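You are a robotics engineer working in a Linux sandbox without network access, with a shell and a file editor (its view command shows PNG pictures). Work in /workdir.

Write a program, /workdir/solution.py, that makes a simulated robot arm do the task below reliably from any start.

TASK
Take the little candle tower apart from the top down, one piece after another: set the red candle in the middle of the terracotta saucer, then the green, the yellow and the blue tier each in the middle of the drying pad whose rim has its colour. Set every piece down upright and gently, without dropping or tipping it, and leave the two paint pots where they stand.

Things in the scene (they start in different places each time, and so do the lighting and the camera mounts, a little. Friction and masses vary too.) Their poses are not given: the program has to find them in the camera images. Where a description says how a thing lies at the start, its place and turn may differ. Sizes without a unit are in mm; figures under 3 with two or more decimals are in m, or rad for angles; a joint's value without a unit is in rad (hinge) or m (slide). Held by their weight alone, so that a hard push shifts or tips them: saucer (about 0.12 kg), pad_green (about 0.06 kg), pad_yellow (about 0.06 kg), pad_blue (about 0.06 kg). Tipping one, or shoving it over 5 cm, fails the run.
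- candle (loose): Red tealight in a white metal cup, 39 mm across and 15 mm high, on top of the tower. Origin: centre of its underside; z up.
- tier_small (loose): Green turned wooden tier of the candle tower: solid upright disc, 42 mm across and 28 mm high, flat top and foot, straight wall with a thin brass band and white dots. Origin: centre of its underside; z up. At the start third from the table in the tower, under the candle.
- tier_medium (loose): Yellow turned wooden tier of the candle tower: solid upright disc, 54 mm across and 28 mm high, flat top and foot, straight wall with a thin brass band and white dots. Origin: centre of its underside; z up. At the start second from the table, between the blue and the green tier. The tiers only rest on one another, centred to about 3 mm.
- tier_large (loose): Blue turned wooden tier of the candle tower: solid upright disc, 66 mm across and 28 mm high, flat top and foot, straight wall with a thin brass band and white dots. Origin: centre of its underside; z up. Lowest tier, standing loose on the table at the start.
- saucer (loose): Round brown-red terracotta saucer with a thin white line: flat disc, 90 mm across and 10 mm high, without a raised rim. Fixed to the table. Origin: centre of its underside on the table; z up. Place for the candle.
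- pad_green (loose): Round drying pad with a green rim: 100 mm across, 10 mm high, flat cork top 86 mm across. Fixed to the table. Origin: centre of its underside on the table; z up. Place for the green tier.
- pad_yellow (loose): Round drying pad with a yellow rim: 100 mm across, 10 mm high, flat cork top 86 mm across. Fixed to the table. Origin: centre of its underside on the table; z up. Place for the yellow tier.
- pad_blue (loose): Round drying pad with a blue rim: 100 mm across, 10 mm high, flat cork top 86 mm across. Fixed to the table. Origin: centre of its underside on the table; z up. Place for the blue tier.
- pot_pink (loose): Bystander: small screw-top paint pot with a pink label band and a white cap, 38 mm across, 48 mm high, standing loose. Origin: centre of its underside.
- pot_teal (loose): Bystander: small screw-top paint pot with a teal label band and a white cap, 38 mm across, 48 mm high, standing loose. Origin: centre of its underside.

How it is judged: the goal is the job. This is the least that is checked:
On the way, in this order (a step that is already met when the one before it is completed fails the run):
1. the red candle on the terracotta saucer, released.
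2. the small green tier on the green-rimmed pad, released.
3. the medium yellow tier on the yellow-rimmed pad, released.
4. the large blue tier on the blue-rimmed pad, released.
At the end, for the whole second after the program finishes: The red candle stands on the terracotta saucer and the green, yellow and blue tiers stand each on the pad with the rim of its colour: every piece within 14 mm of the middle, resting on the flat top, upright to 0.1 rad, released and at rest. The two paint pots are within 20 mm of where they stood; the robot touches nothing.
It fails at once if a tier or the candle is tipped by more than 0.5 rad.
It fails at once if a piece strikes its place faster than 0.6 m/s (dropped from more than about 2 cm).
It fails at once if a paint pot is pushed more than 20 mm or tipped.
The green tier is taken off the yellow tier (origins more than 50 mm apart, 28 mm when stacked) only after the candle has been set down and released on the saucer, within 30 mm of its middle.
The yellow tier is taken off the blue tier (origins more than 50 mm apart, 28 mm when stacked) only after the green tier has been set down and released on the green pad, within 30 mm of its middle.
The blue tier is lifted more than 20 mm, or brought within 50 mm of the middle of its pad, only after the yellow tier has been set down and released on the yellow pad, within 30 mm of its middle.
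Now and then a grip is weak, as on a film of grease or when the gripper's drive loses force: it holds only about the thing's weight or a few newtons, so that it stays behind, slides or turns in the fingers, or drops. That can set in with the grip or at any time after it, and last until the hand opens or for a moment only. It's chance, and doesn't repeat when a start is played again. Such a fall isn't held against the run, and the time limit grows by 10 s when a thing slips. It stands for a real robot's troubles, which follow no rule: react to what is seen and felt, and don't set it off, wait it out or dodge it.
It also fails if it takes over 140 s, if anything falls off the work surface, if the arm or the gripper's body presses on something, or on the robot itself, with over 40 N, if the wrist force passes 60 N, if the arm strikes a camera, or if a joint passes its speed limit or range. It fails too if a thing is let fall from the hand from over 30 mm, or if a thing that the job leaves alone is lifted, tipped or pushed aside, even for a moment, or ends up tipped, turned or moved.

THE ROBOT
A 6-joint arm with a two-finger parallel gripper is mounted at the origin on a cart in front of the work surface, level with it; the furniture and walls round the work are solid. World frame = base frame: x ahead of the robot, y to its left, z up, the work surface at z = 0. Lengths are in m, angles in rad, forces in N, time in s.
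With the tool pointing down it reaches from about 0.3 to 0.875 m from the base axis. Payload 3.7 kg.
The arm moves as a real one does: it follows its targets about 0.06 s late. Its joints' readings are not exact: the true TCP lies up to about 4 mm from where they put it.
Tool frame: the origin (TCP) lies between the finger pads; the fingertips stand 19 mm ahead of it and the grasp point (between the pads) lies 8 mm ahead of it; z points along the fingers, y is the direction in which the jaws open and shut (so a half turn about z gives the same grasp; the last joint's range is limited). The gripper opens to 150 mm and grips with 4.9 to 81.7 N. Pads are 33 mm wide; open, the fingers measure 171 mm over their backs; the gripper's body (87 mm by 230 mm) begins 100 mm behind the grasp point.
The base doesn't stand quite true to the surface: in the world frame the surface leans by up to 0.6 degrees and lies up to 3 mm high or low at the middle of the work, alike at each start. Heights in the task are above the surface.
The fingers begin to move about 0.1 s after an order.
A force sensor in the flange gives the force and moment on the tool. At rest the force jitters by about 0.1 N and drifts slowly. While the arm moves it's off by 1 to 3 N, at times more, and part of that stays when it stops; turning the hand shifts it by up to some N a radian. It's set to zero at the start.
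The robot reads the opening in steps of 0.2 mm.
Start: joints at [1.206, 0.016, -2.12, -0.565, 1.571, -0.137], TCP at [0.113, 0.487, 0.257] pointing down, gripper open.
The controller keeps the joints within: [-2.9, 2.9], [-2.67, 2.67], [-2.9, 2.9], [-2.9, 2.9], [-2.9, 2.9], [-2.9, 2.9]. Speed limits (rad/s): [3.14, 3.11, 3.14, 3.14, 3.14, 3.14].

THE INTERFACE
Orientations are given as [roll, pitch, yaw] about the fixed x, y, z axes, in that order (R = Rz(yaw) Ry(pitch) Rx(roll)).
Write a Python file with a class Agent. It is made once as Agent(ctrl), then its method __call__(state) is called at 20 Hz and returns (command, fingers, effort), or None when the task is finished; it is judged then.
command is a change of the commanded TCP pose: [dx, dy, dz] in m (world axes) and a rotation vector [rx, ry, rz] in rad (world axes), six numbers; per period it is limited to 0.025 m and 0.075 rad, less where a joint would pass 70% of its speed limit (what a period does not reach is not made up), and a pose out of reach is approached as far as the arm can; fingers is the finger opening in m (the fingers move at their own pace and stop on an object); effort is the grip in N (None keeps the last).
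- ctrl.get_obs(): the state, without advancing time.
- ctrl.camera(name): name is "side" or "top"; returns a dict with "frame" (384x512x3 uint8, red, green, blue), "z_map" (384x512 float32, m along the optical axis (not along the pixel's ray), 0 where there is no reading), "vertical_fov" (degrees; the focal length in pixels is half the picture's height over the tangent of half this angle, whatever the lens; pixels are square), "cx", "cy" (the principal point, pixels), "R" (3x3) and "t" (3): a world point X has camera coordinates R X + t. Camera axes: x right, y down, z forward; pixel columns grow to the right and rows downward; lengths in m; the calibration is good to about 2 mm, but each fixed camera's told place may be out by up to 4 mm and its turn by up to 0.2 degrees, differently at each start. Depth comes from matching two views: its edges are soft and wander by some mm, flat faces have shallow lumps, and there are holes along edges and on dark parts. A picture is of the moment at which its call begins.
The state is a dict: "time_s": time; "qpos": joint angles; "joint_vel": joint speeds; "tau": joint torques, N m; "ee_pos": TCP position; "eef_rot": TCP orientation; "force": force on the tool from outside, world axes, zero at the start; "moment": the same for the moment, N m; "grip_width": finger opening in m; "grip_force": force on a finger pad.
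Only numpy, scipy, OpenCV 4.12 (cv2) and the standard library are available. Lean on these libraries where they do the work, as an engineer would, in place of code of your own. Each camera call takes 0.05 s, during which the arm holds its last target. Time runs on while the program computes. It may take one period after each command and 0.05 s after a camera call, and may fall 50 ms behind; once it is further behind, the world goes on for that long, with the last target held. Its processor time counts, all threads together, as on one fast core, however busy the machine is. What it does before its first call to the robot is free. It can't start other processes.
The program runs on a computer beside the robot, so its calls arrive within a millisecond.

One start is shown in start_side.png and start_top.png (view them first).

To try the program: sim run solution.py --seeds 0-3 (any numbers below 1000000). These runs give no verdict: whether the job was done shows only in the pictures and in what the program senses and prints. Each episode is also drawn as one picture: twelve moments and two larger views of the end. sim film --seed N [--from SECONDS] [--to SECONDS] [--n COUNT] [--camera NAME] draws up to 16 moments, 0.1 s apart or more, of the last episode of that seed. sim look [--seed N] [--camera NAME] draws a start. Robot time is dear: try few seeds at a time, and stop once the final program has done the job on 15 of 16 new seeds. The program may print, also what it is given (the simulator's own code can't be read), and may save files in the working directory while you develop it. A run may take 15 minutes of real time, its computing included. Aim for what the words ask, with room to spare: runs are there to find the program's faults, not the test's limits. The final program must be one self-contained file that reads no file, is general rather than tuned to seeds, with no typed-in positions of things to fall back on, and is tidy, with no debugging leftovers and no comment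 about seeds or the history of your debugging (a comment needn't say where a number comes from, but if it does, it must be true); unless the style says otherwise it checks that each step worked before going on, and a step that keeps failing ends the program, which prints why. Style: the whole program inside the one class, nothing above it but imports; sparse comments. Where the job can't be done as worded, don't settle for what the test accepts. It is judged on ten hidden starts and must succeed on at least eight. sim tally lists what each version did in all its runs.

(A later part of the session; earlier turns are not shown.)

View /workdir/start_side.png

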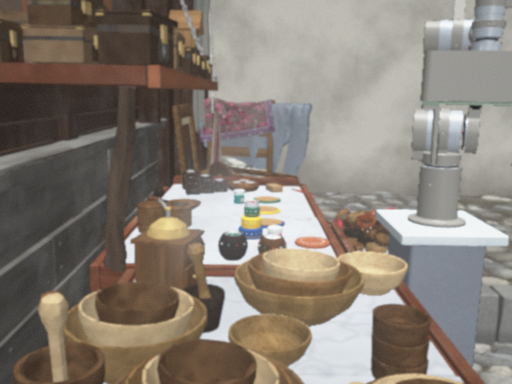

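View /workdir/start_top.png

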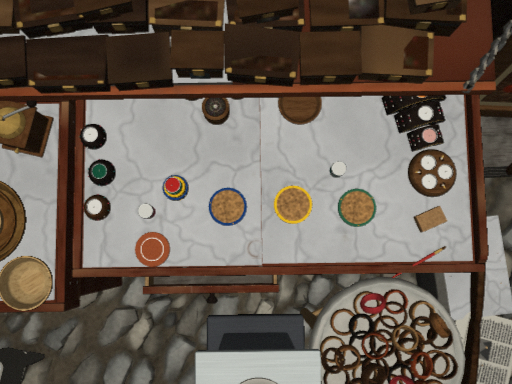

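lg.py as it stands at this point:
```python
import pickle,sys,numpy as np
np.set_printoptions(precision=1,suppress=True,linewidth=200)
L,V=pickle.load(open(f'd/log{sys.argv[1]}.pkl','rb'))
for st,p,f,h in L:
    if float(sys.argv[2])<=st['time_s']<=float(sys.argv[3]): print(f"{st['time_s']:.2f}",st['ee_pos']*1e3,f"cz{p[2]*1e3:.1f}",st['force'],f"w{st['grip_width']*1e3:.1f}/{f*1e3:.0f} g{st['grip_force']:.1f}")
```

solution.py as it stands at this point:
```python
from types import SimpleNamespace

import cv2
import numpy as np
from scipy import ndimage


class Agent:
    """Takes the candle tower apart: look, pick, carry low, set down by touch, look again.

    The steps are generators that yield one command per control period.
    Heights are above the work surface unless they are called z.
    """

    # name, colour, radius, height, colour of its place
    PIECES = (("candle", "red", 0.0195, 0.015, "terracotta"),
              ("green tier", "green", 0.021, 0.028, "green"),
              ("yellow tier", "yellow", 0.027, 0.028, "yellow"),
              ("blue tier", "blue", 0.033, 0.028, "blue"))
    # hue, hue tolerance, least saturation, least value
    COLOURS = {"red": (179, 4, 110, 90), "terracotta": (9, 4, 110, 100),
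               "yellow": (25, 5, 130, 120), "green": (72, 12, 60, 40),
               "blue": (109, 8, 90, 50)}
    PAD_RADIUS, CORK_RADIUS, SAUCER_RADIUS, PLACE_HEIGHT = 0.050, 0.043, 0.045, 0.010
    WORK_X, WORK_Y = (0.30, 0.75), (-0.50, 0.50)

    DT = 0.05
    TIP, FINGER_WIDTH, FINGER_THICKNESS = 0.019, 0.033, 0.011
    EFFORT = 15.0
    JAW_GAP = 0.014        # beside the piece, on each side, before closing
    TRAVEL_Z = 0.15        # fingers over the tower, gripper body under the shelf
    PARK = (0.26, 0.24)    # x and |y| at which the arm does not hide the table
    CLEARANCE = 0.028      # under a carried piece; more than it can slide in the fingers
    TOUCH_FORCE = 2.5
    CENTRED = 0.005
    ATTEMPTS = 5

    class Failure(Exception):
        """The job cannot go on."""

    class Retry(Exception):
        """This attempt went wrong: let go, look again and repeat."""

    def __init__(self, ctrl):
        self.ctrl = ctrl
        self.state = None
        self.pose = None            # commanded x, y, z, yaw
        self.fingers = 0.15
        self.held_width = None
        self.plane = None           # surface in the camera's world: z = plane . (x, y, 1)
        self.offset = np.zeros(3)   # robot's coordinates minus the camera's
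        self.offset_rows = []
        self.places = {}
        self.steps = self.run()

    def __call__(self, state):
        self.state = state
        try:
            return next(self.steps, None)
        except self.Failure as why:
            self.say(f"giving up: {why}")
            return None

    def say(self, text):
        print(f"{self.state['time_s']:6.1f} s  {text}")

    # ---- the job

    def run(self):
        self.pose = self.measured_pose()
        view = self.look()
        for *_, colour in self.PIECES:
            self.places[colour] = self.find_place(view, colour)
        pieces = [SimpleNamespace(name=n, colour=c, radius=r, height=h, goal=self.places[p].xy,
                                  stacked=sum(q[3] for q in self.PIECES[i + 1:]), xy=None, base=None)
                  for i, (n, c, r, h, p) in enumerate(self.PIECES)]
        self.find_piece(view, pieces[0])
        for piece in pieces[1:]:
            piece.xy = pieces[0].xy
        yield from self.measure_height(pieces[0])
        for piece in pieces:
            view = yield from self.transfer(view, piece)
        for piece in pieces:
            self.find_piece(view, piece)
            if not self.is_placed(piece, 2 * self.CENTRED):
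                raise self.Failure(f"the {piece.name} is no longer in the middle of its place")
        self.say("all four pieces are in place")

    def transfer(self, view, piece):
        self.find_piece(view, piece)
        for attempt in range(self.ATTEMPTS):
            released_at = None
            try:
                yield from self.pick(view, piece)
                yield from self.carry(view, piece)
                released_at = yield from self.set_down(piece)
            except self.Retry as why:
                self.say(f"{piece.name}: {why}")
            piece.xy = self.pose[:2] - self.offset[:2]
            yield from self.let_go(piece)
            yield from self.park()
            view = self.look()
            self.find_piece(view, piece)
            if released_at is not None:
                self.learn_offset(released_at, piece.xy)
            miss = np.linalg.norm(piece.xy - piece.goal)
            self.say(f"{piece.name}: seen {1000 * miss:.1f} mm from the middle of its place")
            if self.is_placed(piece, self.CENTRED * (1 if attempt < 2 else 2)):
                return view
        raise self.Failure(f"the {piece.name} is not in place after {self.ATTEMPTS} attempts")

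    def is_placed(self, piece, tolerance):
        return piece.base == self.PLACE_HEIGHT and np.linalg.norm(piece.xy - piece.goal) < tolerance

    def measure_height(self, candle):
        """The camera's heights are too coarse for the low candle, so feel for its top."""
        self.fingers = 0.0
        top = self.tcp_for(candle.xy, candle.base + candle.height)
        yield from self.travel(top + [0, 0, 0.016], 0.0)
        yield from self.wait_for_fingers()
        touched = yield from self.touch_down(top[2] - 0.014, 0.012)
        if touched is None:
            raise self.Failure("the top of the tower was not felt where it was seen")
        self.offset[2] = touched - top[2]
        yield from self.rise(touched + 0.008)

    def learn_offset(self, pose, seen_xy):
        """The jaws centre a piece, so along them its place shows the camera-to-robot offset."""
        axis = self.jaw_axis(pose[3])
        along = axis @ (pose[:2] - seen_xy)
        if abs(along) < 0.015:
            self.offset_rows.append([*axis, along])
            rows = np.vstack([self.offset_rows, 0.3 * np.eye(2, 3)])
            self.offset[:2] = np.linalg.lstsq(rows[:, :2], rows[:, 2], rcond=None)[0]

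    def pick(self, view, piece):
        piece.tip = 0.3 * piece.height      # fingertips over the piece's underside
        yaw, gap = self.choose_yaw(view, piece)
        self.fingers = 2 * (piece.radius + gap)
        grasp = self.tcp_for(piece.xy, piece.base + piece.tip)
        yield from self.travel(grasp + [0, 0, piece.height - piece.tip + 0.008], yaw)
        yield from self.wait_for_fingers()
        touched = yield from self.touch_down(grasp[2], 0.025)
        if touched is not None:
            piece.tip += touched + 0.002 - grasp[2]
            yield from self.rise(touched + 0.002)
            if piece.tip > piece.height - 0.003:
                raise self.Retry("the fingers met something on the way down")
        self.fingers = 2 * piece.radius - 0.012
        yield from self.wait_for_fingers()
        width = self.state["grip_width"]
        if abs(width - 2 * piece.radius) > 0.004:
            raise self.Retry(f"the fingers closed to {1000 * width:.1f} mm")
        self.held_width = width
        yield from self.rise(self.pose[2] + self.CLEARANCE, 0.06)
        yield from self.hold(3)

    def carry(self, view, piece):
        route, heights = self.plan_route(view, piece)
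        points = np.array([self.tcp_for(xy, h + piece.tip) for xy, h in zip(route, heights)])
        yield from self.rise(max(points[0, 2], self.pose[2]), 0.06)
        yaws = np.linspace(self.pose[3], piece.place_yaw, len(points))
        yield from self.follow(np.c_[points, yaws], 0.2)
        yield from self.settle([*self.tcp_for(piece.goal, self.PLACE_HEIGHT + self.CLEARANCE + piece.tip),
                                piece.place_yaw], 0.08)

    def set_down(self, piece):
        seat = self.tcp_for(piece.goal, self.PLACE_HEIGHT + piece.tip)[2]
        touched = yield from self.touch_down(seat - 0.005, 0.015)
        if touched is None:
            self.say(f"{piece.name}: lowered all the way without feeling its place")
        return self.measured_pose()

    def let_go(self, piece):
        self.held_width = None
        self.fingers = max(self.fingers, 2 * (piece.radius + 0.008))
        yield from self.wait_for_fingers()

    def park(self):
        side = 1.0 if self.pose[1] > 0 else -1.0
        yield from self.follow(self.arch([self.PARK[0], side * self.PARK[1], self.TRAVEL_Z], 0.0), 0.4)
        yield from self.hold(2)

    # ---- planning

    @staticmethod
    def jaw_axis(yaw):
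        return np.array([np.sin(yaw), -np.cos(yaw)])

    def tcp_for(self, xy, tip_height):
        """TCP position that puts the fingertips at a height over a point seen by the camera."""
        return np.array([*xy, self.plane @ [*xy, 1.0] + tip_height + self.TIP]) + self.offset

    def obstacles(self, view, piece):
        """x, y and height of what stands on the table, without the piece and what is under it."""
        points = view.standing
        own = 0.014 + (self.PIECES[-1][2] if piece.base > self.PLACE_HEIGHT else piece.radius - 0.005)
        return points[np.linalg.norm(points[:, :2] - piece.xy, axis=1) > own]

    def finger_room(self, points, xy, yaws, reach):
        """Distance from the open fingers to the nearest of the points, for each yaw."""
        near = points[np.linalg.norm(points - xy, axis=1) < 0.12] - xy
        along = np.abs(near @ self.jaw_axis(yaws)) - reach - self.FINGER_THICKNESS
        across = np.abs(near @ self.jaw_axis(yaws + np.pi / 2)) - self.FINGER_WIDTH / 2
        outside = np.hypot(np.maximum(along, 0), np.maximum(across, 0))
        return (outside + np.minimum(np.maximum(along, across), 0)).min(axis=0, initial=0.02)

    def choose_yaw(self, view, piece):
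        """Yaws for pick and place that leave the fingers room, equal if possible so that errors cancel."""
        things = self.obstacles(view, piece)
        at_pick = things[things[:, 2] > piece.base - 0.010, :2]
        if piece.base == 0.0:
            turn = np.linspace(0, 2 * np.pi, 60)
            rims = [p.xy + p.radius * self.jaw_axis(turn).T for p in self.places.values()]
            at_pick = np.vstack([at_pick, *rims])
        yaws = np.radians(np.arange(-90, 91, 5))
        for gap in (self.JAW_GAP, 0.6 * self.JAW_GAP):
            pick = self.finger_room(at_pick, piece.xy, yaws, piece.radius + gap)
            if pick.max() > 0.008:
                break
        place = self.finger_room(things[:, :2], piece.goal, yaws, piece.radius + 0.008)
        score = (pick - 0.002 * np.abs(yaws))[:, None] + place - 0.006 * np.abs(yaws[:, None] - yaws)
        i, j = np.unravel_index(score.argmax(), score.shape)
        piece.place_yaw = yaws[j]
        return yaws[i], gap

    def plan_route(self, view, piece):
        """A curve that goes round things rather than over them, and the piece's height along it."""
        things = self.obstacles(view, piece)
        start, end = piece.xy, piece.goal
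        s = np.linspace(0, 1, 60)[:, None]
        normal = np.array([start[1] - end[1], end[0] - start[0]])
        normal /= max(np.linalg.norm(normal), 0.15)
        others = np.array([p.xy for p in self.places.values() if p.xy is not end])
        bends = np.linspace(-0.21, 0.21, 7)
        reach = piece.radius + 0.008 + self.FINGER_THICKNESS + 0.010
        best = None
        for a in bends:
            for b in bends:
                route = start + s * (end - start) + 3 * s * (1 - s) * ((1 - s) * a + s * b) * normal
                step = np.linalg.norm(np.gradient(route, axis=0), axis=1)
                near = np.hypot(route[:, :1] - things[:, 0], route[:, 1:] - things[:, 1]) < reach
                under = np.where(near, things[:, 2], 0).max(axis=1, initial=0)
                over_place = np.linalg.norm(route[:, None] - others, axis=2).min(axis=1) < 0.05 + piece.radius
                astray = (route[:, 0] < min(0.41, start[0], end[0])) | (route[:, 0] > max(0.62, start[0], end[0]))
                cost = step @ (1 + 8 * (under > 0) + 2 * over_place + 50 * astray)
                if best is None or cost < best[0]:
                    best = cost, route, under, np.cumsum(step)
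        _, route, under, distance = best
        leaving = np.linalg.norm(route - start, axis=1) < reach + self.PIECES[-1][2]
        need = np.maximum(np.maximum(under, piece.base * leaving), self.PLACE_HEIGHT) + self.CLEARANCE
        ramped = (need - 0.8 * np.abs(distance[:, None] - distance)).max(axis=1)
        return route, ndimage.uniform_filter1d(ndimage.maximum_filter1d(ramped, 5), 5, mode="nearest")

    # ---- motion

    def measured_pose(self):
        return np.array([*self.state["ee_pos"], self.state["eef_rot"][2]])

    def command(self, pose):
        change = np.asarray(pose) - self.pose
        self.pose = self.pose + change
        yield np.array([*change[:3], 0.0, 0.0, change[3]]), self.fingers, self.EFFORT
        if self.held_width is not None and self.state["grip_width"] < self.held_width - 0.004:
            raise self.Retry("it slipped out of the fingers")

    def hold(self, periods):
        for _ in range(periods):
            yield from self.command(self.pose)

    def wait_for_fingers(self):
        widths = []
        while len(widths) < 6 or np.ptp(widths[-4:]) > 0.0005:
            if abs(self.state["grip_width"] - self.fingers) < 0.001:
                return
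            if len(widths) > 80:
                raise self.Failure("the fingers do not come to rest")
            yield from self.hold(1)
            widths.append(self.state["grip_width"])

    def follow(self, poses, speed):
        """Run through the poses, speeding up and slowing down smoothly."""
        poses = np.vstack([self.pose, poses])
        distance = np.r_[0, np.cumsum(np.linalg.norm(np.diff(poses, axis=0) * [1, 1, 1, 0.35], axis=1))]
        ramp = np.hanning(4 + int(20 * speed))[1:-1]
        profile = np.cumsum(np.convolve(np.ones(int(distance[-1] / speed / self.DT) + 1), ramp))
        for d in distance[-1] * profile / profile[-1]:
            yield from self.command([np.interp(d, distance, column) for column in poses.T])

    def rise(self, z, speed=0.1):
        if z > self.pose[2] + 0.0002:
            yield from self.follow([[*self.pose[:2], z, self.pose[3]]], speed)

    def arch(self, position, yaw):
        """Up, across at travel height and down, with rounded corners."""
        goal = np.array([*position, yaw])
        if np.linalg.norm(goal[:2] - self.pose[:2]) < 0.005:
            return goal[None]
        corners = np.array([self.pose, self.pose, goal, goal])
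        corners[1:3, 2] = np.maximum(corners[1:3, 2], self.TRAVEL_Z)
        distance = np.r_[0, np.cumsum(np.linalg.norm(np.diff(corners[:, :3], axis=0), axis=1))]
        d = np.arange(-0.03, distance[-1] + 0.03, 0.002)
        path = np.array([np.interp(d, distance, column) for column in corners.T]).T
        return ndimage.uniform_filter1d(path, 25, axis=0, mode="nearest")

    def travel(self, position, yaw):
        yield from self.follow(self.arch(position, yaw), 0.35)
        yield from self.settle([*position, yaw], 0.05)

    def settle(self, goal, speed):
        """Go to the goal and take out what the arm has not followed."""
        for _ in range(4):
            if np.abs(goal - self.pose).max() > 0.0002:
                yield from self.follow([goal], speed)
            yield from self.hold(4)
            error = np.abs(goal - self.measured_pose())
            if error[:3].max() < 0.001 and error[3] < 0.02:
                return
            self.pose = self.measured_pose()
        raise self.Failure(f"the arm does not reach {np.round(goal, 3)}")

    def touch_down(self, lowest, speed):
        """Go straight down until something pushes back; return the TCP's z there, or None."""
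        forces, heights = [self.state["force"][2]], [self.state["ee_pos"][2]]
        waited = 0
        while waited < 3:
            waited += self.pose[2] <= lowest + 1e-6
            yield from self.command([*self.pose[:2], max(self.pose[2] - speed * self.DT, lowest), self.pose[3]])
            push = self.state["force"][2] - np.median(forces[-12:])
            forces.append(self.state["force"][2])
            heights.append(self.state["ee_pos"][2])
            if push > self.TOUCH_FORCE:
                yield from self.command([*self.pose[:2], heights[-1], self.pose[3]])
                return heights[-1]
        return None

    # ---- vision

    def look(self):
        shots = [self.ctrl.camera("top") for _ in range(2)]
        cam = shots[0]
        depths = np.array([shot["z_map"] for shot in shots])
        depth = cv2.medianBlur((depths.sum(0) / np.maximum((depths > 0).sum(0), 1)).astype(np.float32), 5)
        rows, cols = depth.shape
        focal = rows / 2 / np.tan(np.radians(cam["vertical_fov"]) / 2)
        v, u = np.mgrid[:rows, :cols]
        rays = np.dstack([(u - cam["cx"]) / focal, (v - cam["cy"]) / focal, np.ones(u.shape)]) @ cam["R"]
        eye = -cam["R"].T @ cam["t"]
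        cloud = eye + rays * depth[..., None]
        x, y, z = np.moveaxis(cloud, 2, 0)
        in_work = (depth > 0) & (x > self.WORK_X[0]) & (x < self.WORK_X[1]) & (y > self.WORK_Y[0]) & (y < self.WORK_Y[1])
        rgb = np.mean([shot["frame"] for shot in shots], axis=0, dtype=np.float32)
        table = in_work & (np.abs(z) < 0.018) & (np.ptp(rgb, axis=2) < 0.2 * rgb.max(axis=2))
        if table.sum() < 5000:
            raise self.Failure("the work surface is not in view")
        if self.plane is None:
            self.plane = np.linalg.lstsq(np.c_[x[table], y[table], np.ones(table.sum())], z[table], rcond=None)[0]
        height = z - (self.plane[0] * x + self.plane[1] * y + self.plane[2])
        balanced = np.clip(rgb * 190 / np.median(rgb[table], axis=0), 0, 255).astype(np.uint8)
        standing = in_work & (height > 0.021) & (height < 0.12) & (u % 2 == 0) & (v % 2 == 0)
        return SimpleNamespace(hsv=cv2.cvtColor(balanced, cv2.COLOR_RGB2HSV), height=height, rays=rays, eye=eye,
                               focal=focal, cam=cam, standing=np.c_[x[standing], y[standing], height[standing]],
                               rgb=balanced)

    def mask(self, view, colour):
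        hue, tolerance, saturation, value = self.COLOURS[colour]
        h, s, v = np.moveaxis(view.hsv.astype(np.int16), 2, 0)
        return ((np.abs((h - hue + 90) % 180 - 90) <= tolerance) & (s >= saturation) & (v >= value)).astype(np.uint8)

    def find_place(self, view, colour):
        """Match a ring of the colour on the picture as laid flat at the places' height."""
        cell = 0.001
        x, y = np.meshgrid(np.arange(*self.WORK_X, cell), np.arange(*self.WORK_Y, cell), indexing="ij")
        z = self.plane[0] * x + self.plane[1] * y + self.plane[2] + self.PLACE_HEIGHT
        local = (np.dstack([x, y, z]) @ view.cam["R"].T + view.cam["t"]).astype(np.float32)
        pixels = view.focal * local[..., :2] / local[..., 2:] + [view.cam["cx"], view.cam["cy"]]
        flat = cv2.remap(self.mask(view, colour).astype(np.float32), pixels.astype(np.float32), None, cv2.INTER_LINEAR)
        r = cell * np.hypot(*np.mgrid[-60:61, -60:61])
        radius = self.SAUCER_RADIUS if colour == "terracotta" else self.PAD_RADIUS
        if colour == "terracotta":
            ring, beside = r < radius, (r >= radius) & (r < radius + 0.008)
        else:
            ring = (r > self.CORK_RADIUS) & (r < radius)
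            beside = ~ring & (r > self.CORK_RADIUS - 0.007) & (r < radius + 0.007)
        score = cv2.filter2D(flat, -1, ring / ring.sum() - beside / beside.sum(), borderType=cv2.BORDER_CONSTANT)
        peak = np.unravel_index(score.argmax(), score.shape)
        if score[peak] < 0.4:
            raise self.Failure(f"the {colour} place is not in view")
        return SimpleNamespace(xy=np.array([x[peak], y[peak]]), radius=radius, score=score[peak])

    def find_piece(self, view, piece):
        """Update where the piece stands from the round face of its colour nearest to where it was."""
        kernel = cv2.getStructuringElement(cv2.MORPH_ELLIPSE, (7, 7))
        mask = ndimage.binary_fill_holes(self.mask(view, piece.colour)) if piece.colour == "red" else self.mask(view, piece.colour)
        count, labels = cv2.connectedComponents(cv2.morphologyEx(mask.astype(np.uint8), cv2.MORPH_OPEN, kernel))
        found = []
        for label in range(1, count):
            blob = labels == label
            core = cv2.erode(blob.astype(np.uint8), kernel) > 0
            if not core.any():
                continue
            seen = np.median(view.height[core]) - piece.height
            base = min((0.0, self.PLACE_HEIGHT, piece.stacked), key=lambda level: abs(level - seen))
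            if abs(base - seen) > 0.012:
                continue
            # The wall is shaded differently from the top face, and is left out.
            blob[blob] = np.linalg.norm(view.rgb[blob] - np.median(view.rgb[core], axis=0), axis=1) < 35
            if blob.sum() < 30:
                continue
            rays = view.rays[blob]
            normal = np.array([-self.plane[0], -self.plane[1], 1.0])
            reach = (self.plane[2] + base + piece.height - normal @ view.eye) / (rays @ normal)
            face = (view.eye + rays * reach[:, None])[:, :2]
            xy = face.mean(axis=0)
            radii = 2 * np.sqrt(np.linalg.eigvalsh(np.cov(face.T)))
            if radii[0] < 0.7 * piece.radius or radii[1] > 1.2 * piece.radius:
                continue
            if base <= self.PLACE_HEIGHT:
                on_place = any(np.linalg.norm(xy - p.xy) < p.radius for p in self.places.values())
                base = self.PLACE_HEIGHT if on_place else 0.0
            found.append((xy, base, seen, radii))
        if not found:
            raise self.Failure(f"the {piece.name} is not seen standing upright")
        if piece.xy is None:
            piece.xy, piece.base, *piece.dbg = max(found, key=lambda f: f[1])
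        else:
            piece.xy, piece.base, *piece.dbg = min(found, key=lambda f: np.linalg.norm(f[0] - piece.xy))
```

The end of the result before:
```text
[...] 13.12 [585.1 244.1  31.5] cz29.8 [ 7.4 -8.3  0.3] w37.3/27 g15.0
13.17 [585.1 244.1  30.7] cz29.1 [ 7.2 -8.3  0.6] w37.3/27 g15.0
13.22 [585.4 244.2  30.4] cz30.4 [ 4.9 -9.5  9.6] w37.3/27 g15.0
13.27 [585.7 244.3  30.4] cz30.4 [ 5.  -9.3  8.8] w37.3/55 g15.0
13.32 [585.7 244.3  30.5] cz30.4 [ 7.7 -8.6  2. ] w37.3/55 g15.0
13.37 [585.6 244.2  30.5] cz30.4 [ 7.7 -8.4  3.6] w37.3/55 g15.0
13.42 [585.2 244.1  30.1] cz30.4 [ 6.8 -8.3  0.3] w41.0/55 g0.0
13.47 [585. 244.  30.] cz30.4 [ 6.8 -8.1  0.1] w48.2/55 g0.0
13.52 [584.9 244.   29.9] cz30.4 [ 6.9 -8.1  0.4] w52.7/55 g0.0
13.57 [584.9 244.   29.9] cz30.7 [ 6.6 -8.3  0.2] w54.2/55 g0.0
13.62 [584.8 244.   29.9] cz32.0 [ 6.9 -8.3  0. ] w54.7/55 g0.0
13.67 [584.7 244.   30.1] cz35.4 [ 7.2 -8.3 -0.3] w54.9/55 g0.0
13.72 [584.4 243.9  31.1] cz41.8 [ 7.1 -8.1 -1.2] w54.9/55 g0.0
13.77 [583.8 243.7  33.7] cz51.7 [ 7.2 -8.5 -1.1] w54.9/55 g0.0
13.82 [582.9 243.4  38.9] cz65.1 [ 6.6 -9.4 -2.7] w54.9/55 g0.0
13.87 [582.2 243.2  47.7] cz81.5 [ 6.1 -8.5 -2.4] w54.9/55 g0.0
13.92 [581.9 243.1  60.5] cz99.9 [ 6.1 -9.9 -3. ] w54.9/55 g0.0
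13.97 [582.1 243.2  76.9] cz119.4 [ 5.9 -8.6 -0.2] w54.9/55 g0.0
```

```bash
cd /workdir; python3 - <<'E'
s=open('solution.py').read()
def rep(a,b):
    global s
    assert s.count(a)==1,a
    s=s.replace(a,b)
rep('''    # name, colour, radius, height, colour of its place
    PIECES = (("candle", "red", 0.0195, 0.015, "terracotta"),
              ("green tier", "green", 0.021, 0.028, "green"),
              ("yellow tier", "yellow", 0.027, 0.028, "yellow"),
              ("blue tier", "blue", 0.033, 0.028, "blue"))
''','''    # name, colour, radius, height, height of the coloured top face, colour of its place
    PIECES = (("candle", "red", 0.0195, 0.015, 0.010, "terracotta"),
              ("green tier", "green", 0.021, 0.028, 0.028, "green"),
              ("yellow tier", "yellow", 0.027, 0.028, 0.028, "yellow"),
              ("blue tier", "blue", 0.033, 0.028, 0.028, "blue"))
''')
rep("height=h, goal=","height=h, face=f, goal=")
rep("(n, c, r, h, p)","(n, c, r, h, f, p)")
rep("view.height[core]) - piece.height","view.height[core]) - piece.face")
rep("base + piece.height - normal","base + piece.face - normal")
rep("yield from self.touch_down(top[2] - 0.014, 0.012)","yield from self.feel_down(top[2] - 0.014, 0.012)")
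rep("yield from self.touch_down(grasp[2], 0.025)","yield from self.feel_down(grasp[2], 0.025)")
rep('''        touched = yield from self.touch_down(seat - 0.005, 0.015)
        if touched is None:
''','''        touched = yield from self.feel_down(seat + 0.002, 0.018)
        if touched is None:
            touched = yield from self.touch_down(seat - 0.005, 0.008)
        if touched is None:
''')
rep('''    def touch_down(self''','''    def feel_down(self, lowest, speed):
        """Like touch_down, but a contact counts only when felt twice at the same height."""
        touched = yield from self.touch_down(lowest, speed)
        while touched is not None:
            first = touched
            yield from self.rise(first + 0.003)
            yield from self.hold(4)
            touched = yield from self.touch_down(lowest, 0.008)
            if touched is not None and touched > first - 0.0015:
                break
        return touched

    def touch_down(self''')
open('solution.py','w').write(s)
E
cat solution.py wrap.txt > dev.py; sim run dev.py --seeds 1-6 | sed 's/np.float64//;s/array//' > r1.txt; grep -v "touch None\|off \[" r1.txt
```

```text
seed 1: ran (57.31 s, 0.21 s of it while the program computed)
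  peaks (forces smoothed over 0.04 s; joint_speed as a share of its limit): {'wrist_N': 6.39, 'joint_speed': 0.47}
  printed:
       4.5 s    touch 14.6 above lowest, yaw -0.00
       5.4 s    touch 14.7 above lowest, yaw -0.00
      12.6 s    touch 6.1 above lowest, yaw 0.00
      14.7 s  candle: seen 7.3 mm from the middle of its place
      18.1 s    touch -1.3 above lowest, yaw 0.00
      22.6 s    touch 4.1 above lowest, yaw 0.00
      24.7 s  candle: seen 3.9 mm from the middle of its place
      33.9 s    touch 4.6 above lowest, yaw 0.00
      35.5 s  green tier: seen 3.0 mm from the middle of its place
      43.3 s    touch 4.9 above lowest, yaw 0.00
      45.3 s  yellow tier: seen 0.9 mm from the middle of its place
      54.2 s    touch 3.6 above lowest, yaw 0.00
      55.9 s  blue tier: seen 0.8 mm from the middle of its place
      55.9 s  all four pieces are in place
    log 1266778
seed 2: ran (59.74 s, 0.19 s of it while the program computed)
  peaks (forces smoothed over 0.04 s; joint_speed as a share of its limit): {'wrist_N': 7.47, 'joint_speed': 0.57}
  printed:
       5.2 s    touch 11.6 above lowest, yaw 0.00
       6.1 s    touch 11.6 above lowest, yaw 0.00
      13.2 s    touch 1.6 above lowest, yaw 0.00
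      15.1 s  candle: seen 4.7 mm from the middle of its place
      24.7 s  green tier: lowered all the way without feeling its place
      26.6 s  green tier: seen 7.1 mm from the middle of its place
      34.5 s    touch 3.5 above lowest, yaw 0.00
      36.4 s  green tier: seen 3.8 mm from the middle of its place
      46.2 s    touch 3.7 above lowest, yaw 0.00
      47.7 s  yellow tier: seen 2.2 mm from the middle of its place
      56.1 s    touch 3.9 above lowest, yaw 0.00
      58.3 s  blue tier: seen 2.4 mm from the middle of its place
      58.3 s  all four pieces are in place
    log 2586073
seed 3: ran (48.65 s, 0.15 s of it while the program computed)
  peaks (forces smoothed over 0.04 s; joint_speed as a share of its limit): {'wrist_N': 8.57, 'joint_speed': 0.58}
  printed:
       4.6 s    touch 10.2 above lowest, yaw 0.00
       5.5 s    touch 10.2 above lowest, yaw 0.00
      13.8 s    touch 3.6 above lowest, yaw 0.00
      15.4 s  candle: seen 1.7 mm from the middle of its place
      23.6 s    touch 2.2 above lowest, yaw 0.00
      24.5 s    touch 2.3 above lowest, yaw 0.00
      26.6 s  green tier: seen 1.3 mm from the middle of its place
      34.7 s    touch 5.4 above lowest, yaw 0.00
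      36.8 s  yellow tier: seen 0.9 mm from the middle of its place
      45.4 s    touch 3.5 above lowest, yaw 0.00
      47.2 s  blue tier: seen 2.0 mm from the middle of its place
      47.2 s  all four pieces are in place
    log 1831340
seed 4: ran (59.14 s, 0.19 s of it while the program computed)
  peaks (forces smoothed over 0.04 s; joint_speed as a share of its limit): {'wrist_N': 7.9, 'joint_speed': 0.52}
  printed:
       4.7 s    touch 17.3 above lowest, yaw 0.00
       5.6 s    touch 17.3 above lowest, yaw 0.00
      13.1 s    touch 4.7 above lowest, yaw 0.00
      15.2 s  candle: seen 5.5 mm from the middle of its place
      22.2 s    touch 3.5 above lowest, yaw 0.00
      24.3 s  candle: seen 1.2 mm from the middle of its place
      33.1 s    touch 3.5 above lowest, yaw 0.00
      35.0 s  green tier: seen 1.4 mm from the middle of its place
      44.9 s    touch 4.5 above lowest, yaw 0.00
      46.7 s  yellow tier: seen 0.9 mm from the middle of its place
      55.8 s    touch 4.3 above lowest, yaw 0.00
      57.7 s  blue tier: seen 1.1 mm from the middle of its place
      57.7 s  all four pieces are in place
    log 1957274
seed 5: ran (53.48 s, 0.17 s of it while the program computed)
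  peaks (forces smoothed over 0.04 s; joint_speed as a share of its limit): {'wrist_N': 6.72, 'joint_speed': 0.51}
  printed:
       5.5 s    touch 12.1 above lowest, yaw 0.00
       6.5 s    touch 12.2 above lowest, yaw 0.00
      13.1 s    touch 4.5 above lowest, yaw 0.00
      15.2 s  candle: seen 2.7 mm from the middle of its place
      25.2 s    touch 4.2 above lowest, yaw 0.00
      26.8 s  green tier: seen 2.6 mm from the middle of its place
      37.2 s    touch 4.0 above lowest, yaw -0.17
      39.0 s  yellow tier: seen 1.3 mm from the middle of its place
      50.2 s    touch 4.3 above lowest, yaw -0.17
      52.1 s  blue tier: seen 1.2 mm from the middle of its place
      52.1 s  all four pieces are in place
    log 1767981
seed 6: ran (54.62 s, 0.17 s of it while the program computed)
  peaks (forces smoothed over 0.04 s; joint_speed as a share of its limit): {'wrist_N': 6.63, 'joint_speed': 0.51}
  printed:
       4.9 s    touch 9.5 above lowest, yaw 0.00
       5.9 s    touch 9.5 above lowest, yaw 0.00
       8.6 s  candle: it slipped out of the fingers
      10.5 s  candle: seen 268.8 mm from the middle of its place
      18.6 s    touch 3.9 above lowest, yaw 0.00
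      20.5 s  candle: seen 2.2 mm from the middle of its place
      28.4 s    touch 4.6 above lowest, yaw 0.00
      30.2 s  green tier: seen 2.3 mm from the middle of its place
      39.2 s    touch 3.7 above lowest, yaw 0.00
      41.2 s  yellow tier: seen 4.5 mm from the middle of its place
      51.6 s    touch 3.7 above lowest, yaw 0.00
      53.2 s  blue tier: seen 4.7 mm from the middle of its place
      53.2 s  all four pieces are in place
    log 1035714
seed 1 drawn, picture: /workdir/pics/film_21_1.png
seed 2 drawn, picture: /workdir/pics/film_21_2.png
seed 3 drawn, picture: /workdir/pics/film_21_3.png
seed 4 drawn, picture: /workdir/pics/film_21_4.png
seed 5 drawn, picture: /workdir/pics/film_21_5.png
seed 6 drawn, picture: /workdir/pics/film_21_6.png
6 run
```

```bash
cd /workdir; grep -v "touch None" r1.txt | sed -n '/seed 1:/,/seed 3:/p;/seed 6:/,$p'; python3 lg.py 1266778 17.2 19.4; echo; python3 lg.py 1035714 7.5 9; echo;  python3 lg.py 2586073 17 25.2 | awk 'NR%3==0'
```

```text
seed 1: ran (57.31 s, 0.21 s of it while the program computed)
  peaks (forces smoothed over 0.04 s; joint_speed as a share of its limit): {'wrist_N': 6.39, 'joint_speed': 0.47}
  printed:
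       0.0 s    candle [0.4907 0.0952] 0.084 [(0.08013056847269392), ([0.01605015, 0.01714888])] off [0. 0. 0.]
       4.5 s    touch 14.6 above lowest, yaw -0.00
       5.4 s    touch 14.7 above lowest, yaw -0.00
       5.7 s    candle [0.4907 0.0952] 0.084 [(0.08013056847269392), ([0.01605015, 0.01714888])] off [0.  0.  0.7]
      12.6 s    touch 6.1 above lowest, yaw 0.00
      14.7 s    candle [ 0.642  -0.1887] 0.010 [(0.0068157519615548705), ([0.01680422, 0.01686438])] off [0.  0.  0.7]
      14.7 s  candle: seen 7.3 mm from the middle of its place
      18.1 s    touch -1.3 above lowest, yaw 0.00
      22.6 s    touch 4.1 above lowest, yaw 0.00
      24.7 s    candle [ 0.6437 -0.1996] 0.010 [(0.007013799284286882), ([0.01637033, 0.0167271 ])] off [ 0.  -6.7  0.7]
      24.7 s  candle: seen 3.9 mm from the middle of its place
      24.7 s    green tier [0.4908 0.0949] 0.056 [(0.05318425585466917), ([0.01879307, 0.01933395])] off [ 0.  -5.2  0.7]
      33.9 s    touch 4.6 above lowest, yaw 0.00
      35.5 s    green tier [ 0.422 -0.268] 0.010 [(0.004580318091217141), ([0.01902418, 0.01924949])] off [ 0.  -5.2  0.7]
      35.5 s  green tier: seen 3.0 mm from the middle of its place
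      35.5 s    yellow tier [0.4908 0.094 ] 0.028 [(0.025111572301069442), ([0.02432189, 0.02488455])] off [ 0.  -5.2  0.7]
      43.3 s    touch 4.9 above lowest, yaw 0.00
      45.3 s    yellow tier [0.5964 0.1938] 0.010 [(0.0072214999443118814), ([0.02445878, 0.02480225])] off [ 0.  -5.2  0.7]
      45.3 s  yellow tier: seen 0.9 mm from the middle of its place
      45.3 s    blue tier [0.4926 0.0934] 0.000 [(-0.0032989891820990012), ([0.03078502, 0.03104783])] off [ 0.  -5.4  0.7]
      54.2 s    touch 3.6 above lowest, yaw 0.00
      55.9 s    blue tier [0.4937 0.3007] 0.010 [(0.009573610579719203), ([0.03043089, 0.03100788])] off [ 0.  -5.4  0.7]
      55.9 s  blue tier: seen 0.8 mm from the middle of its place
      55.9 s    candle [ 0.6437 -0.1996] 0.010 [(0.0065799520050000265), ([0.01634864, 0.01675014])] off [ 0.  -5.3  0.7]
      55.9 s    green tier [ 0.4219 -0.2659] 0.010 [(0.005548445307714641), ([0.01888358, 0.01910722])] off [ 0.  -5.3  0.7]
      55.9 s    yellow tier [0.5964 0.1938] 0.010 [(0.006818788305754133), ([0.02445878, 0.02480225])] off [ 0.  -5.3  0.7]
      55.9 s    blue tier [0.4937 0.3007] 0.010 [(0.009573610579719203), ([0.03043089, 0.03100788])] off [ 0.  -5.3  0.7]
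      55.9 s  all four pieces are in place
    log 1266778
seed 2: ran (59.74 s, 0.19 s of it while the program computed)
  peaks (forces smoothed over 0.04 s; joint_speed as a share of its limit): {'wrist_N': 7.47, 'joint_speed': 0.57}
  printed:
       0.0 s    candle [ 0.555  -0.1466] 0.084 [(0.07800462932379656), ([0.01598647, 0.01674352])] off [0. 0. 0.]
       5.2 s    touch 11.6 above lowest, yaw 0.00
       6.1 s    touch 11.6 above lowest, yaw 0.00
       6.4 s    candle [ 0.555  -0.1466] 0.084 [(0.07800462932379656), ([0.01598647, 0.01674352])] off [ 0.   0.  -2.4]
      13.2 s    touch 1.6 above lowest, yaw 0.00
      15.1 s    candle [0.4547 0.0194] 0.010 [(0.007305921277553142), ([0.01598807, 0.01666499])] off [ 0.   0.  -2.4]
      15.1 s  candle: seen 4.7 mm from the middle of its place
      15.1 s    green tier [ 0.5546 -0.1449] 0.056 [(0.05296054614328642), ([0.01909862, 0.01988607])] off [ 0.   4.2 -2.4]
      24.7 s  green tier: lowered all the way without feeling its place
      26.6 s    green tier [0.5431 0.1801] 0.010 [(0.008550518269491176), ([0.01851505, 0.01940433])] off [ 0.   4.2 -2.4]
      26.6 s  green tier: seen 7.1 mm from the middle of its place
      34.5 s    touch 3.5 above lowest, yaw 0.00
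      36.4 s    green tier [0.5448 0.1764] 0.010 [(0.007901303199409144), ([0.01857796, 0.01867156])] off [ 0.   0.9 -2.4]
      36.4 s  green tier: seen 3.8 mm from the middle of its place
      36.4 s    yellow tier [ 0.555  -0.1444] 0.028 [(0.023943860306045044), ([0.02467106, 0.02519876])] off [-0.  -0.2 -2.4]
      46.2 s    touch 3.7 above lowest, yaw 0.00
      47.7 s    yellow tier [0.424  0.2802] 0.010 [(0.007349467310832945), ([0.02442604, 0.02468557])] off [-0.  -0.2 -2.4]
      47.7 s  yellow tier: seen 2.2 mm from the middle of its place
      47.7 s    blue tier [ 0.5544 -0.1464] 0.000 [(-0.004044782040403198), ([0.03106658, 0.03207079])] off [-0.  -0.8 -2.4]
      56.1 s    touch 3.9 above lowest, yaw 0.00
      58.3 s    blue tier [ 0.618  -0.0256] 0.010 [(0.006533366798592979), ([0.03081409, 0.03166706])] off [-0.  -0.8 -2.4]
      58.3 s  blue tier: seen 2.4 mm from the middle of its place
      58.3 s    candle [0.4547 0.0193] 0.010 [(0.006761728450384729), ([0.01605769, 0.0167466 ])] off [-0.  -1.4 -2.4]
      58.3 s    green tier [0.5446 0.1764] 0.010 [(0.008485674115189062), ([0.0185299 , 0.01906861])] off [-0.  -1.4 -2.4]
      58.3 s    yellow tier [0.424  0.2801] 0.010 [(0.007459208668187767), ([0.02455057, 0.02464521])] off [-0.  -1.4 -2.4]
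      58.3 s    blue tier [ 0.618  -0.0256] 0.010 [(0.006533366798592979), ([0.03081409, 0.03166706])] off [-0.  -1.4 -2.4]
      58.3 s  all four pieces are in place
    log 2586073
seed 3: ran (48.65 s, 0.15 s of it while the program computed)
seed 6: ran (54.62 s, 0.17 s of it while the program computed)
  peaks (forces smoothed over 0.04 s; joint_speed as a share of its limit): {'wrist_N': 6.63, 'joint_speed': 0.51}
  printed:
       0.0 s    candle [0.6335 0.2409] 0.084 [(0.08127467746005033), ([0.01627073, 0.01676987])] off [0. 0. 0.]
       4.9 s    touch 9.5 above lowest, yaw 0.00
       5.9 s    touch 9.5 above lowest, yaw 0.00
       6.2 s    candle [0.6335 0.2409] 0.084 [(0.08127467746005033), ([0.01627073, 0.01676987])] off [ 0.   0.  -4.5]
       8.6 s  candle: it slipped out of the fingers
      10.5 s    candle [0.6325 0.2417] 0.084 [(0.08205785029762948), ([0.0163705 , 0.01682826])] off [ 0.   0.  -4.5]
      10.5 s  candle: seen 268.8 mm from the middle of its place
      18.6 s    touch 3.9 above lowest, yaw 0.00
      20.5 s    candle [0.4899 0.0161] 0.010 [(0.007569631880560415), ([0.01620529, 0.01727537])] off [ 0.   0.  -4.5]
      20.5 s  candle: seen 2.2 mm from the middle of its place
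      20.5 s    green tier [0.6326 0.239 ] 0.056 [(0.05636278163869615), ([0.01911117, 0.02008087])] off [ 0.  -0.8 -4.5]
      28.4 s    touch 4.6 above lowest, yaw 0.00
      30.2 s    green tier [0.502  0.2579] 0.010 [(0.008643197415094433), ([0.01948716, 0.020113  ])] off [ 0.  -0.8 -4.5]
      30.2 s  green tier: seen 2.3 mm from the middle of its place
      30.2 s    yellow tier [0.6312 0.2399] 0.028 [(0.027105743025625326), ([0.0247191 , 0.02539412])] off [ 0.   0.3 -4.5]
      39.2 s    touch 3.7 above lowest, yaw 0.00
      41.2 s    yellow tier [ 0.5921 -0.1398] 0.010 [(0.006488808264518604), ([0.02492613, 0.02571348])] off [ 0.   0.3 -4.5]
      41.2 s  yellow tier: seen 4.5 mm from the middle of its place
      41.2 s    blue tier [0.6289 0.2385] 0.000 [(-0.0018587455630714525), ([0.03159153, 0.03209297])] off [ 0.  -0.7 -4.5]
      51.6 s    touch 3.7 above lowest, yaw 0.00
      53.2 s    blue tier [ 0.4663 -0.173 ] 0.010 [(0.007287448808988604), ([0.03130284, 0.03182741])] off [ 0.  -0.7 -4.5]
      53.2 s  blue tier: seen 4.7 mm from the middle of its place
      53.2 s    candle [0.49   0.0161] 0.010 [(0.006161157455546679), ([0.01614642, 0.01745306])] off [-0.  -1.2 -4.5]
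      53.2 s    green tier [0.502  0.2579] 0.010 [(0.008272411584822486), ([0.01948716, 0.020113  ])] off [-0.  -1.2 -4.5]
      53.2 s    yellow tier [ 0.5937 -0.1407] 0.010 [(0.004979034774580827), ([0.02499563, 0.02582777])] off [-0.  -1.2 -4.5]
      53.2 s    blue tier [ 0.4663 -0.173 ] 0.010 [(0.007287448808988604), ([0.03130284, 0.03182741])] off [-0.  -1.2 -4.5]
      53.2 s  all four pieces are in place
    log 1035714
seed 1 drawn, picture: /workdir/pics/film_21_1.png
seed 2 drawn, picture: /workdir/pics/film_21_2.png
seed 3 drawn, picture: /workdir/pics/film_21_3.png
seed 4 drawn, picture: /workdir/pics/film_21_4.png
seed 5 drawn, picture: /workdir/pics/film_21_5.png
seed 6 drawn, picture: /workdir/pics/film_21_6.png
6 run
17.21 [ 641.5 -195.9   49. ] cz46.4 [-7.9  1.1  0.3] w67.1/67 g0.0
17.26 [ 641.7 -196.    48.2] cz45.2 [-7.8  0.1  0.3] w67.1/67 g0.0
17.31 [ 641.6 -196.    46.7] cz43.9 [-7.   0.3 -0.3] w67.1/67 g0.0
17.36 [ 641.4 -195.9   44.9] cz42.7 [-7.  -0.  -0.5] w67.1/67 g0.0
17.41 [ 641.1 -195.8   43.2] cz41.4 [-7.8  0.1 -0.2] w67.1/67 g0.0
17.46 [ 641.  -195.7   41.7] cz40.2 [-7.2  0.4  0.7] w67.1/67 g0.0
17.51 [ 641.  -195.7   40.4] cz38.9 [-7.3  0.2 -0.2] w67.1/67 g0.0
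17.56 [ 641.  -195.7   39.1] cz37.7 [-7.6  0.7  0.1] w67.1/67 g0.0
17.61 [ 641.1 -195.7   37.9] cz36.4 [-8.1  0.7  0.5] w67.1/67 g0.0
17.66 [ 641.1 -195.8   36.7] cz35.2 [-8.   0.5  0.1] w67.1/67 g0.0
17.71 [ 641.1 -195.8   35.5] cz33.9 [-7.4  1.1 -0.1] w67.1/67 g0.0
17.76 [ 641.1 -195.8   34.3] cz32.7 [-7.5  0.9  0.4] w67.1/67 g0.0
17.81 [ 641.1 -195.8   33.1] cz31.4 [-7.6  0.7  0.8] w67.1/67 g0.0
17.86 [ 641.1 -195.7   31.8] cz30.4 [-6.7  0.9  0.9] w67.1/67 g0.0
17.91 [ 641.1 -195.7   30.6] cz30.4 [-7.3  0.6  0.4] w67.1/67 g0.0
17.96 [ 641.  -195.7   29.5] cz30.4 [-7.6  0.7 -0.4] w67.1/67 g0.0
18.01 [ 641.  -195.7   29.1] cz29.1 [-8.7  1.1  3.3] w67.1/67 g1.5
18.06 [ 641.  -195.7   29.2] cz29.6 [-8.2  1.1  1.5] w67.1/67 g0.5
18.11 [ 641.3 -195.9   29.1] cz30.6 [-9.1  1.5  6. ] w67.1/67 g2.8
18.16 [ 641.4 -195.9   29.1] cz31.7 [-9.1  0.8  4.8] w67.1/67 g2.3
18.21 [ 641.2 -195.8   29.2] cz32.1 [-7.7  0.2  0.1] w67.1/67 g0.0
18.26 [ 640.9 -195.6   29.6] cz32.1 [-7.1  0.2  0.2] w67.1/67 g0.0
18.31 [ 640.9 -195.6   30.3] cz32.1 [-7.3  0.   0.1] w67.1/67 g0.0
18.36 [ 641.  -195.7   30.7] cz32.1 [-7.6  0.3  0.3] w67.1/67 g0.0
18.41 [ 641.  -195.7   30.8] cz32.1 [-7.5 -0.   0.3] w67.1/67 g0.0
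18.46 [ 640.9 -195.6   30.8] cz31.7 [-7.9 -0.1  0.4] w67.1/67 g0.0
18.51 [ 640.9 -195.7   30.8] cz31.3 [-7.8  0.   0.1] w67.1/67 g0.0
18.56 [ 640.9 -195.7   30.8] cz30.9 [-7.8 -0.1 -0.1] w67.1/67 g0.0
18.61 [ 640.9 -195.7   30.8] cz30.5 [-7.7  0.3  0. ] w67.1/67 g0.0
18.66 [ 641.  -195.7   30.7] cz30.4 [-7.6  0.1  0.3] w67.1/67 g0.0
18.71 [ 641.1 -195.7   30.5] cz30.4 [-7.6 -0.2  0.2] w67.1/67 g0.0
18.76 [ 641.1 -195.7   30.2] cz30.4 [-7.5 -0.2  0.1] w67.1/67 g0.0
18.81 [ 641.  -195.7   30. ] cz30.4 [-7.4  0.2 -0.1] w67.1/67 g0.0
18.86 [ 641.1 -195.7   29.9] cz30.4 [-7.5 -0.1  0.2] w67.1/27 g0.0
18.91 [ 641.1 -195.7   29.9] cz30.4 [-7.4 -0.1 -0.1] w67.1/27 g0.0
18.96 [ 641.1 -195.7   29.8] cz30.4 [-7.2 -0.1  0. ] w67.1/27 g0.0
19.01 [ 641.1 -195.7   29.8] cz30.4 [-7.5 -0.2  0.3] w63.1/27 g0.0
19.06 [ 641.1 -195.7   29.7] cz30.4 [-7.5  0.1  0. ] w56.0/27 g0.0
19.11 [ 641.  -195.7   29.7] cz30.4 [-7.7 -0.3  0.1] w47.7/27 g0.0
19.16 [ 641.  -195.7   29.6] cz30.4 [-7.5 -0.1  0.1] w39.3/27 g0.1
19.21 [ 641.1 -195.7   29.6] cz30.4 [-7.6  0.1  0.3] w37.1/27 g15.0
19.26 [ 641.1 -195.7   29.6] cz30.4 [-7.7 -0.3  0.4] w37.1/27 g15.0
19.31 [ 641.1 -195.7   29.6] cz30.4 [-7.3 -0.2  0.6] w37.1/27 g15.0
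19.36 [ 641.1 -195.7   29.6] cz31.1 [-7.8  0.1  0.5] w37.1/27 g15.0

7.52 [633.5 241.1 107.5] cz105.1 [ 3.2 -6.3  0.2] w67.1/67 g0.0
7.57 [633.5 241.  106.2] cz105.1 [ 2.9 -6.5  0.3] w67.1/67 g0.0
7.62 [633.4 241.  105.1] cz105.1 [ 3.  -6.1  0.1] w67.1/67 g0.0
7.67 [633.2 241.  104.6] cz105.1 [ 3.4 -5.8  0.3] w67.1/67 g0.0
7.72 [633.2 241.  104.6] cz105.1 [ 3.4 -5.7  1.1] w67.1/27 g0.0
7.77 [633.2 241.  104.6] cz105.1 [ 3.5 -5.7  1.1] w67.1/27 g0.0
7.82 [633.2 241.  104.6] cz105.1 [ 3.4 -5.6  0.7] w67.1/27 g0.0
7.87 [633.2 241.  104.6] cz105.1 [ 3.3 -5.6  1. ] w63.1/27 g0.0
7.92 [633.2 241.  104.6] cz105.1 [ 3.  -5.7  0.6] w56.0/27 g0.0
7.97 [633.2 241.  104.6] cz105.1 [ 3.5 -5.5  0.6] w47.7/27 g0.0
8.02 [633.2 241.  104.6] cz105.1 [ 3.2 -5.7  0.6] w39.3/27 g0.0
8.07 [633.2 241.  104.6] cz105.1 [ 3.1 -5.8  0.4] w36.9/27 g15.0
8.12 [633.3 241.  104.7] cz105.1 [ 3.1 -5.7  0.4] w36.9/27 g15.0
8.17 [633.2 241.  104.6] cz105.1 [ 3.2 -5.5  0.7] w36.9/27 g15.0
8.22 [633.2 241.  104.6] cz105.8 [ 3.1 -5.8  1.1] w36.9/27 g11.2
8.27 [633.2 241.  104.7] cz107.9 [ 3.2 -5.8  0.1] w37.5/27 g1.9
8.32 [633.3 241.  105.4] cz110.7 [ 3.3 -5.5  0.2] w37.8/27 g0.7
8.37 [633.  241.  106.9] cz113.5 [ 2.6 -6.  -0.4] w37.8/27 g0.6
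8.42 [633.  240.9 109.6] cz116.3 [ 2.9 -5.1 -0.7] w37.8/27 g0.6
8.47 [633.3 240.9 113.1] cz119.1 [ 2.5 -5.7 -0.8] w37.8/27 g0.6
8.52 [633.7 241.  116.7] cz121.9 [ 2.9 -5.4  0.3] w33.2/27 g0.0
8.57 [633.9 241.1 120. ] cz121.9 [ 3.  -5.   0.1] w29.1/55 g0.0
8.62 [634.1 241.1 122.9] cz121.9 [ 2.9 -5.7  0.6] w27.8/55 g0.0
8.67 [634.5 241.2 124.3] cz121.9 [ 3.  -5.6  0.5] w27.3/55 g0.0
8.72 [634.4 241.2 124.2] cz121.9 [ 2.7 -5.6 -0.4] w31.0/55 g0.0
8.77 [634.4 241.2 124.1] cz121.9 [ 2.8 -5.5 -0.3] w38.2/55 g0.0
8.82 [634.3 241.2 123.9] cz121.9 [ 2.6 -5.6  0. ] w46.4/55 g0.0
8.87 [634.3 241.2 123.6] cz121.9 [ 2.7 -5.9  0.1] w52.1/55 g0.0
8.92 [634.2 241.1 123.3] cz122.2 [ 2.9 -5.7  0. ] w54.0/55 g0.0
8.97 [634.  241.1 123. ] cz123.5 [ 3.3 -5.5 -0. ] w54.7/55 g0.0

17.14 [ 552.2 -141.6  106.2] cz109.2 [-2.9 -1.  -1.4] w70.1/70 g0.0
17.29 [ 554.3 -141.2  109.4] cz109.2 [-2.4 -1.2 -0.1] w70.1/70 g0.0
17.44 [ 555.6 -141.1  110.5] cz105.5 [-2.9 -1.4 -0.8] w70.1/70 g0.0
17.59 [ 555.6 -140.9  106.2] cz101.7 [-1.6 -1.4  0.3] w70.1/70 g0.0
17.74 [ 554.8 -140.6  101.1] cz98.0 [-2.4 -2.   0.1] w70.1/70 g0.0
17.89 [ 554.7 -140.6   97. ] cz94.2 [-2.7 -1.3  0.1] w70.1/70 g0.0
18.04 [ 554.7 -140.6   93.2] cz90.5 [-2.7 -2.1  0.7] w70.1/70 g0.0
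18.19 [ 554.6 -140.6   89.4] cz86.7 [-1.8 -1.5  0.7] w70.1/70 g0.0
18.34 [ 554.6 -140.5   85.6] cz83.0 [-1.8 -1.3  0.3] w70.1/70 g0.0
18.49 [ 554.5 -140.5   81.9] cz81.6 [-2.4 -1.2 -0.1] w70.1/70 g0.0
18.64 [ 554.3 -140.4   81.2] cz81.6 [-2.5 -1.1  0.3] w70.1/30 g0.0
18.79 [ 554.3 -140.4   81.2] cz81.6 [-2.7 -1.2  0.4] w66.2/30 g0.0
18.94 [ 554.3 -140.5   81.2] cz81.6 [-2.4 -0.9  0. ] w42.1/30 g0.0
19.09 [ 554.4 -140.5   81.4] cz82.3 [-2.6 -1.4 -0.4] w41.7/30 g15.0
19.24 [ 554.  -140.3   83.6] cz90.0 [-2.8 -1.8 -0.8] w41.7/30 g9.6
19.39 [ 554.7 -140.6   93.3] cz98.4 [-2.3 -1.1 -1.2] w41.7/30 g9.6
19.54 [ 554.8 -140.7  102.1] cz106.8 [-2.6 -0.9 -1.2] w41.7/30 g9.6
19.69 [ 555.  -140.7  109.8] cz109.6 [-2.8 -2.  -0.8] w41.7/30 g9.6
19.84 [ 555.2 -140.8  111.2] cz109.6 [-2.4 -1.5 -0.9] w41.7/30 g9.6
19.99 [ 553.4 -138.6  109.9] cz109.6 [-1.7 -3.2 -0.9] w41.7/30 g9.6
20.14 [ 542.  -119.9  108.6] cz109.6 [-1.7 -1.7 -0.4] w41.7/30 g9.6
20.29 [532.5 -90.8 108.8] cz109.5 [-2.9 -2.6 -0.7] w41.7/30 g9.6
20.44 [531.4 -61.3 108.7] cz100.6 [-2.9 -1.2  0.7] w41.7/30 g9.6
20.59 [535.8 -35.7  97.7] cz82.2 [-2.3 -1.  -0.1] w41.7/30 g9.6
20.74 [539.1 -13.1  76.9] cz66.0 [-2.2 -1.   0.4] w41.7/30 g9.6
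20.89 [544.1  12.1  62.1] cz63.5 [-3.3 -2.8 -2.4] w41.7/30 g9.6
21.04 [554.   40.5  63.4] cz63.5 [-2.8 -0.3  1. ] w41.7/30 g9.6
21.19 [561.4  69.4  64.3] cz63.4 [-3.5 -1.5 -0.3] w41.7/30 g9.6
21.34 [565.1  98.6  64.3] cz63.4 [-2.3 -1.6 -0.1] w41.7/30 g9.6
21.49 [563.7 128.1  64.3] cz63.4 [-1.6 -2.3 -1.1] w41.7/30 g9.6
21.64 [555.1 156.3  63.4] cz63.4 [-3.1 -1.1 -0.9] w41.7/30 g9.6
21.79 [543.5 176.   62.8] cz63.3 [-3.2 -0.9 -0.9] w41.7/30 g9.6
21.94 [542.  178.1  63.2] cz63.3 [-2.2 -2.2 -0.4] w41.7/30 g9.6
22.09 [542.6 177.3  63.4] cz61.5 [-2.  -2.3 -0.7] w41.7/30 g9.6
22.24 [543.6 177.4  62. ] cz58.8 [-2.2 -1.7 -0.5] w41.7/30 g9.6
22.39 [543.8 177.4  58.8] cz56.1 [-2.  -1.9  0.2] w41.7/30 g9.6
22.54 [543.4 177.3  55.7] cz53.4 [-2.6 -2.1 -0.2] w41.7/30 g9.6
22.69 [543.2 177.3  52.8] cz50.7 [-2.3 -1.6 -0.4] w41.7/30 g9.6
22.84 [543.2 177.3  50.1] cz48.0 [-2.6 -1.3 -0.1] w41.7/30 g9.6
22.99 [543.1 177.2  47.3] cz45.3 [-2.9 -1.4 -0.2] w41.7/30 g9.6
23.14 [543.1 177.2  44.6] cz42.6 [-2.8 -1.6  0.8] w41.7/30 g9.6
23.29 [543.1 177.2  41.9] cz39.9 [-2.9 -1.3  0.5] w41.7/30 g9.6
23.44 [543.1 177.2  39.2] cz37.3 [-2.8 -1.6  0.5] w41.7/30 g9.6
23.59 [542.9 177.2  37.1] cz37.3 [-2.2 -1.3  0.2] w41.7/30 g9.6
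23.74 [543.1 177.2  37.2] cz36.1 [-2.6 -1.2  0.3] w41.7/30 g9.6
23.89 [543.3 177.3  36.2] cz34.9 [-2.5 -1.5  0.6] w41.7/30 g9.6
24.04 [543.1 177.2  34.8] cz33.7 [-2.7 -1.3  0. ] w41.7/30 g9.6
24.19 [543.3 177.3  33.7] cz32.5 [-2.1 -1.8  1.8] w41.7/30 g9.6
24.34 [543.3 177.3  32.5] cz31.3 [-2.5 -2.   1.6] w41.7/30 g9.6
24.49 [543.2 177.3  31.2] cz30.3 [-2.1 -1.9  1.6] w41.7/30 g9.6
24.64 [543.  177.3  30.4] cz30.3 [-2.1 -1.7  1.6] w41.7/30 g9.6
24.79 [543.  177.3  30.4] cz30.3 [-2.  -1.8  1.5] w41.7/58 g9.6
24.94 [542.9 177.3  30.3] cz30.3 [-2.1 -1.6  0.6] w56.0/58 g0.0
25.09 [542.9 177.3  30.4] cz35.2 [-2.3 -2.1  0.4] w57.9/58 g0.0
```

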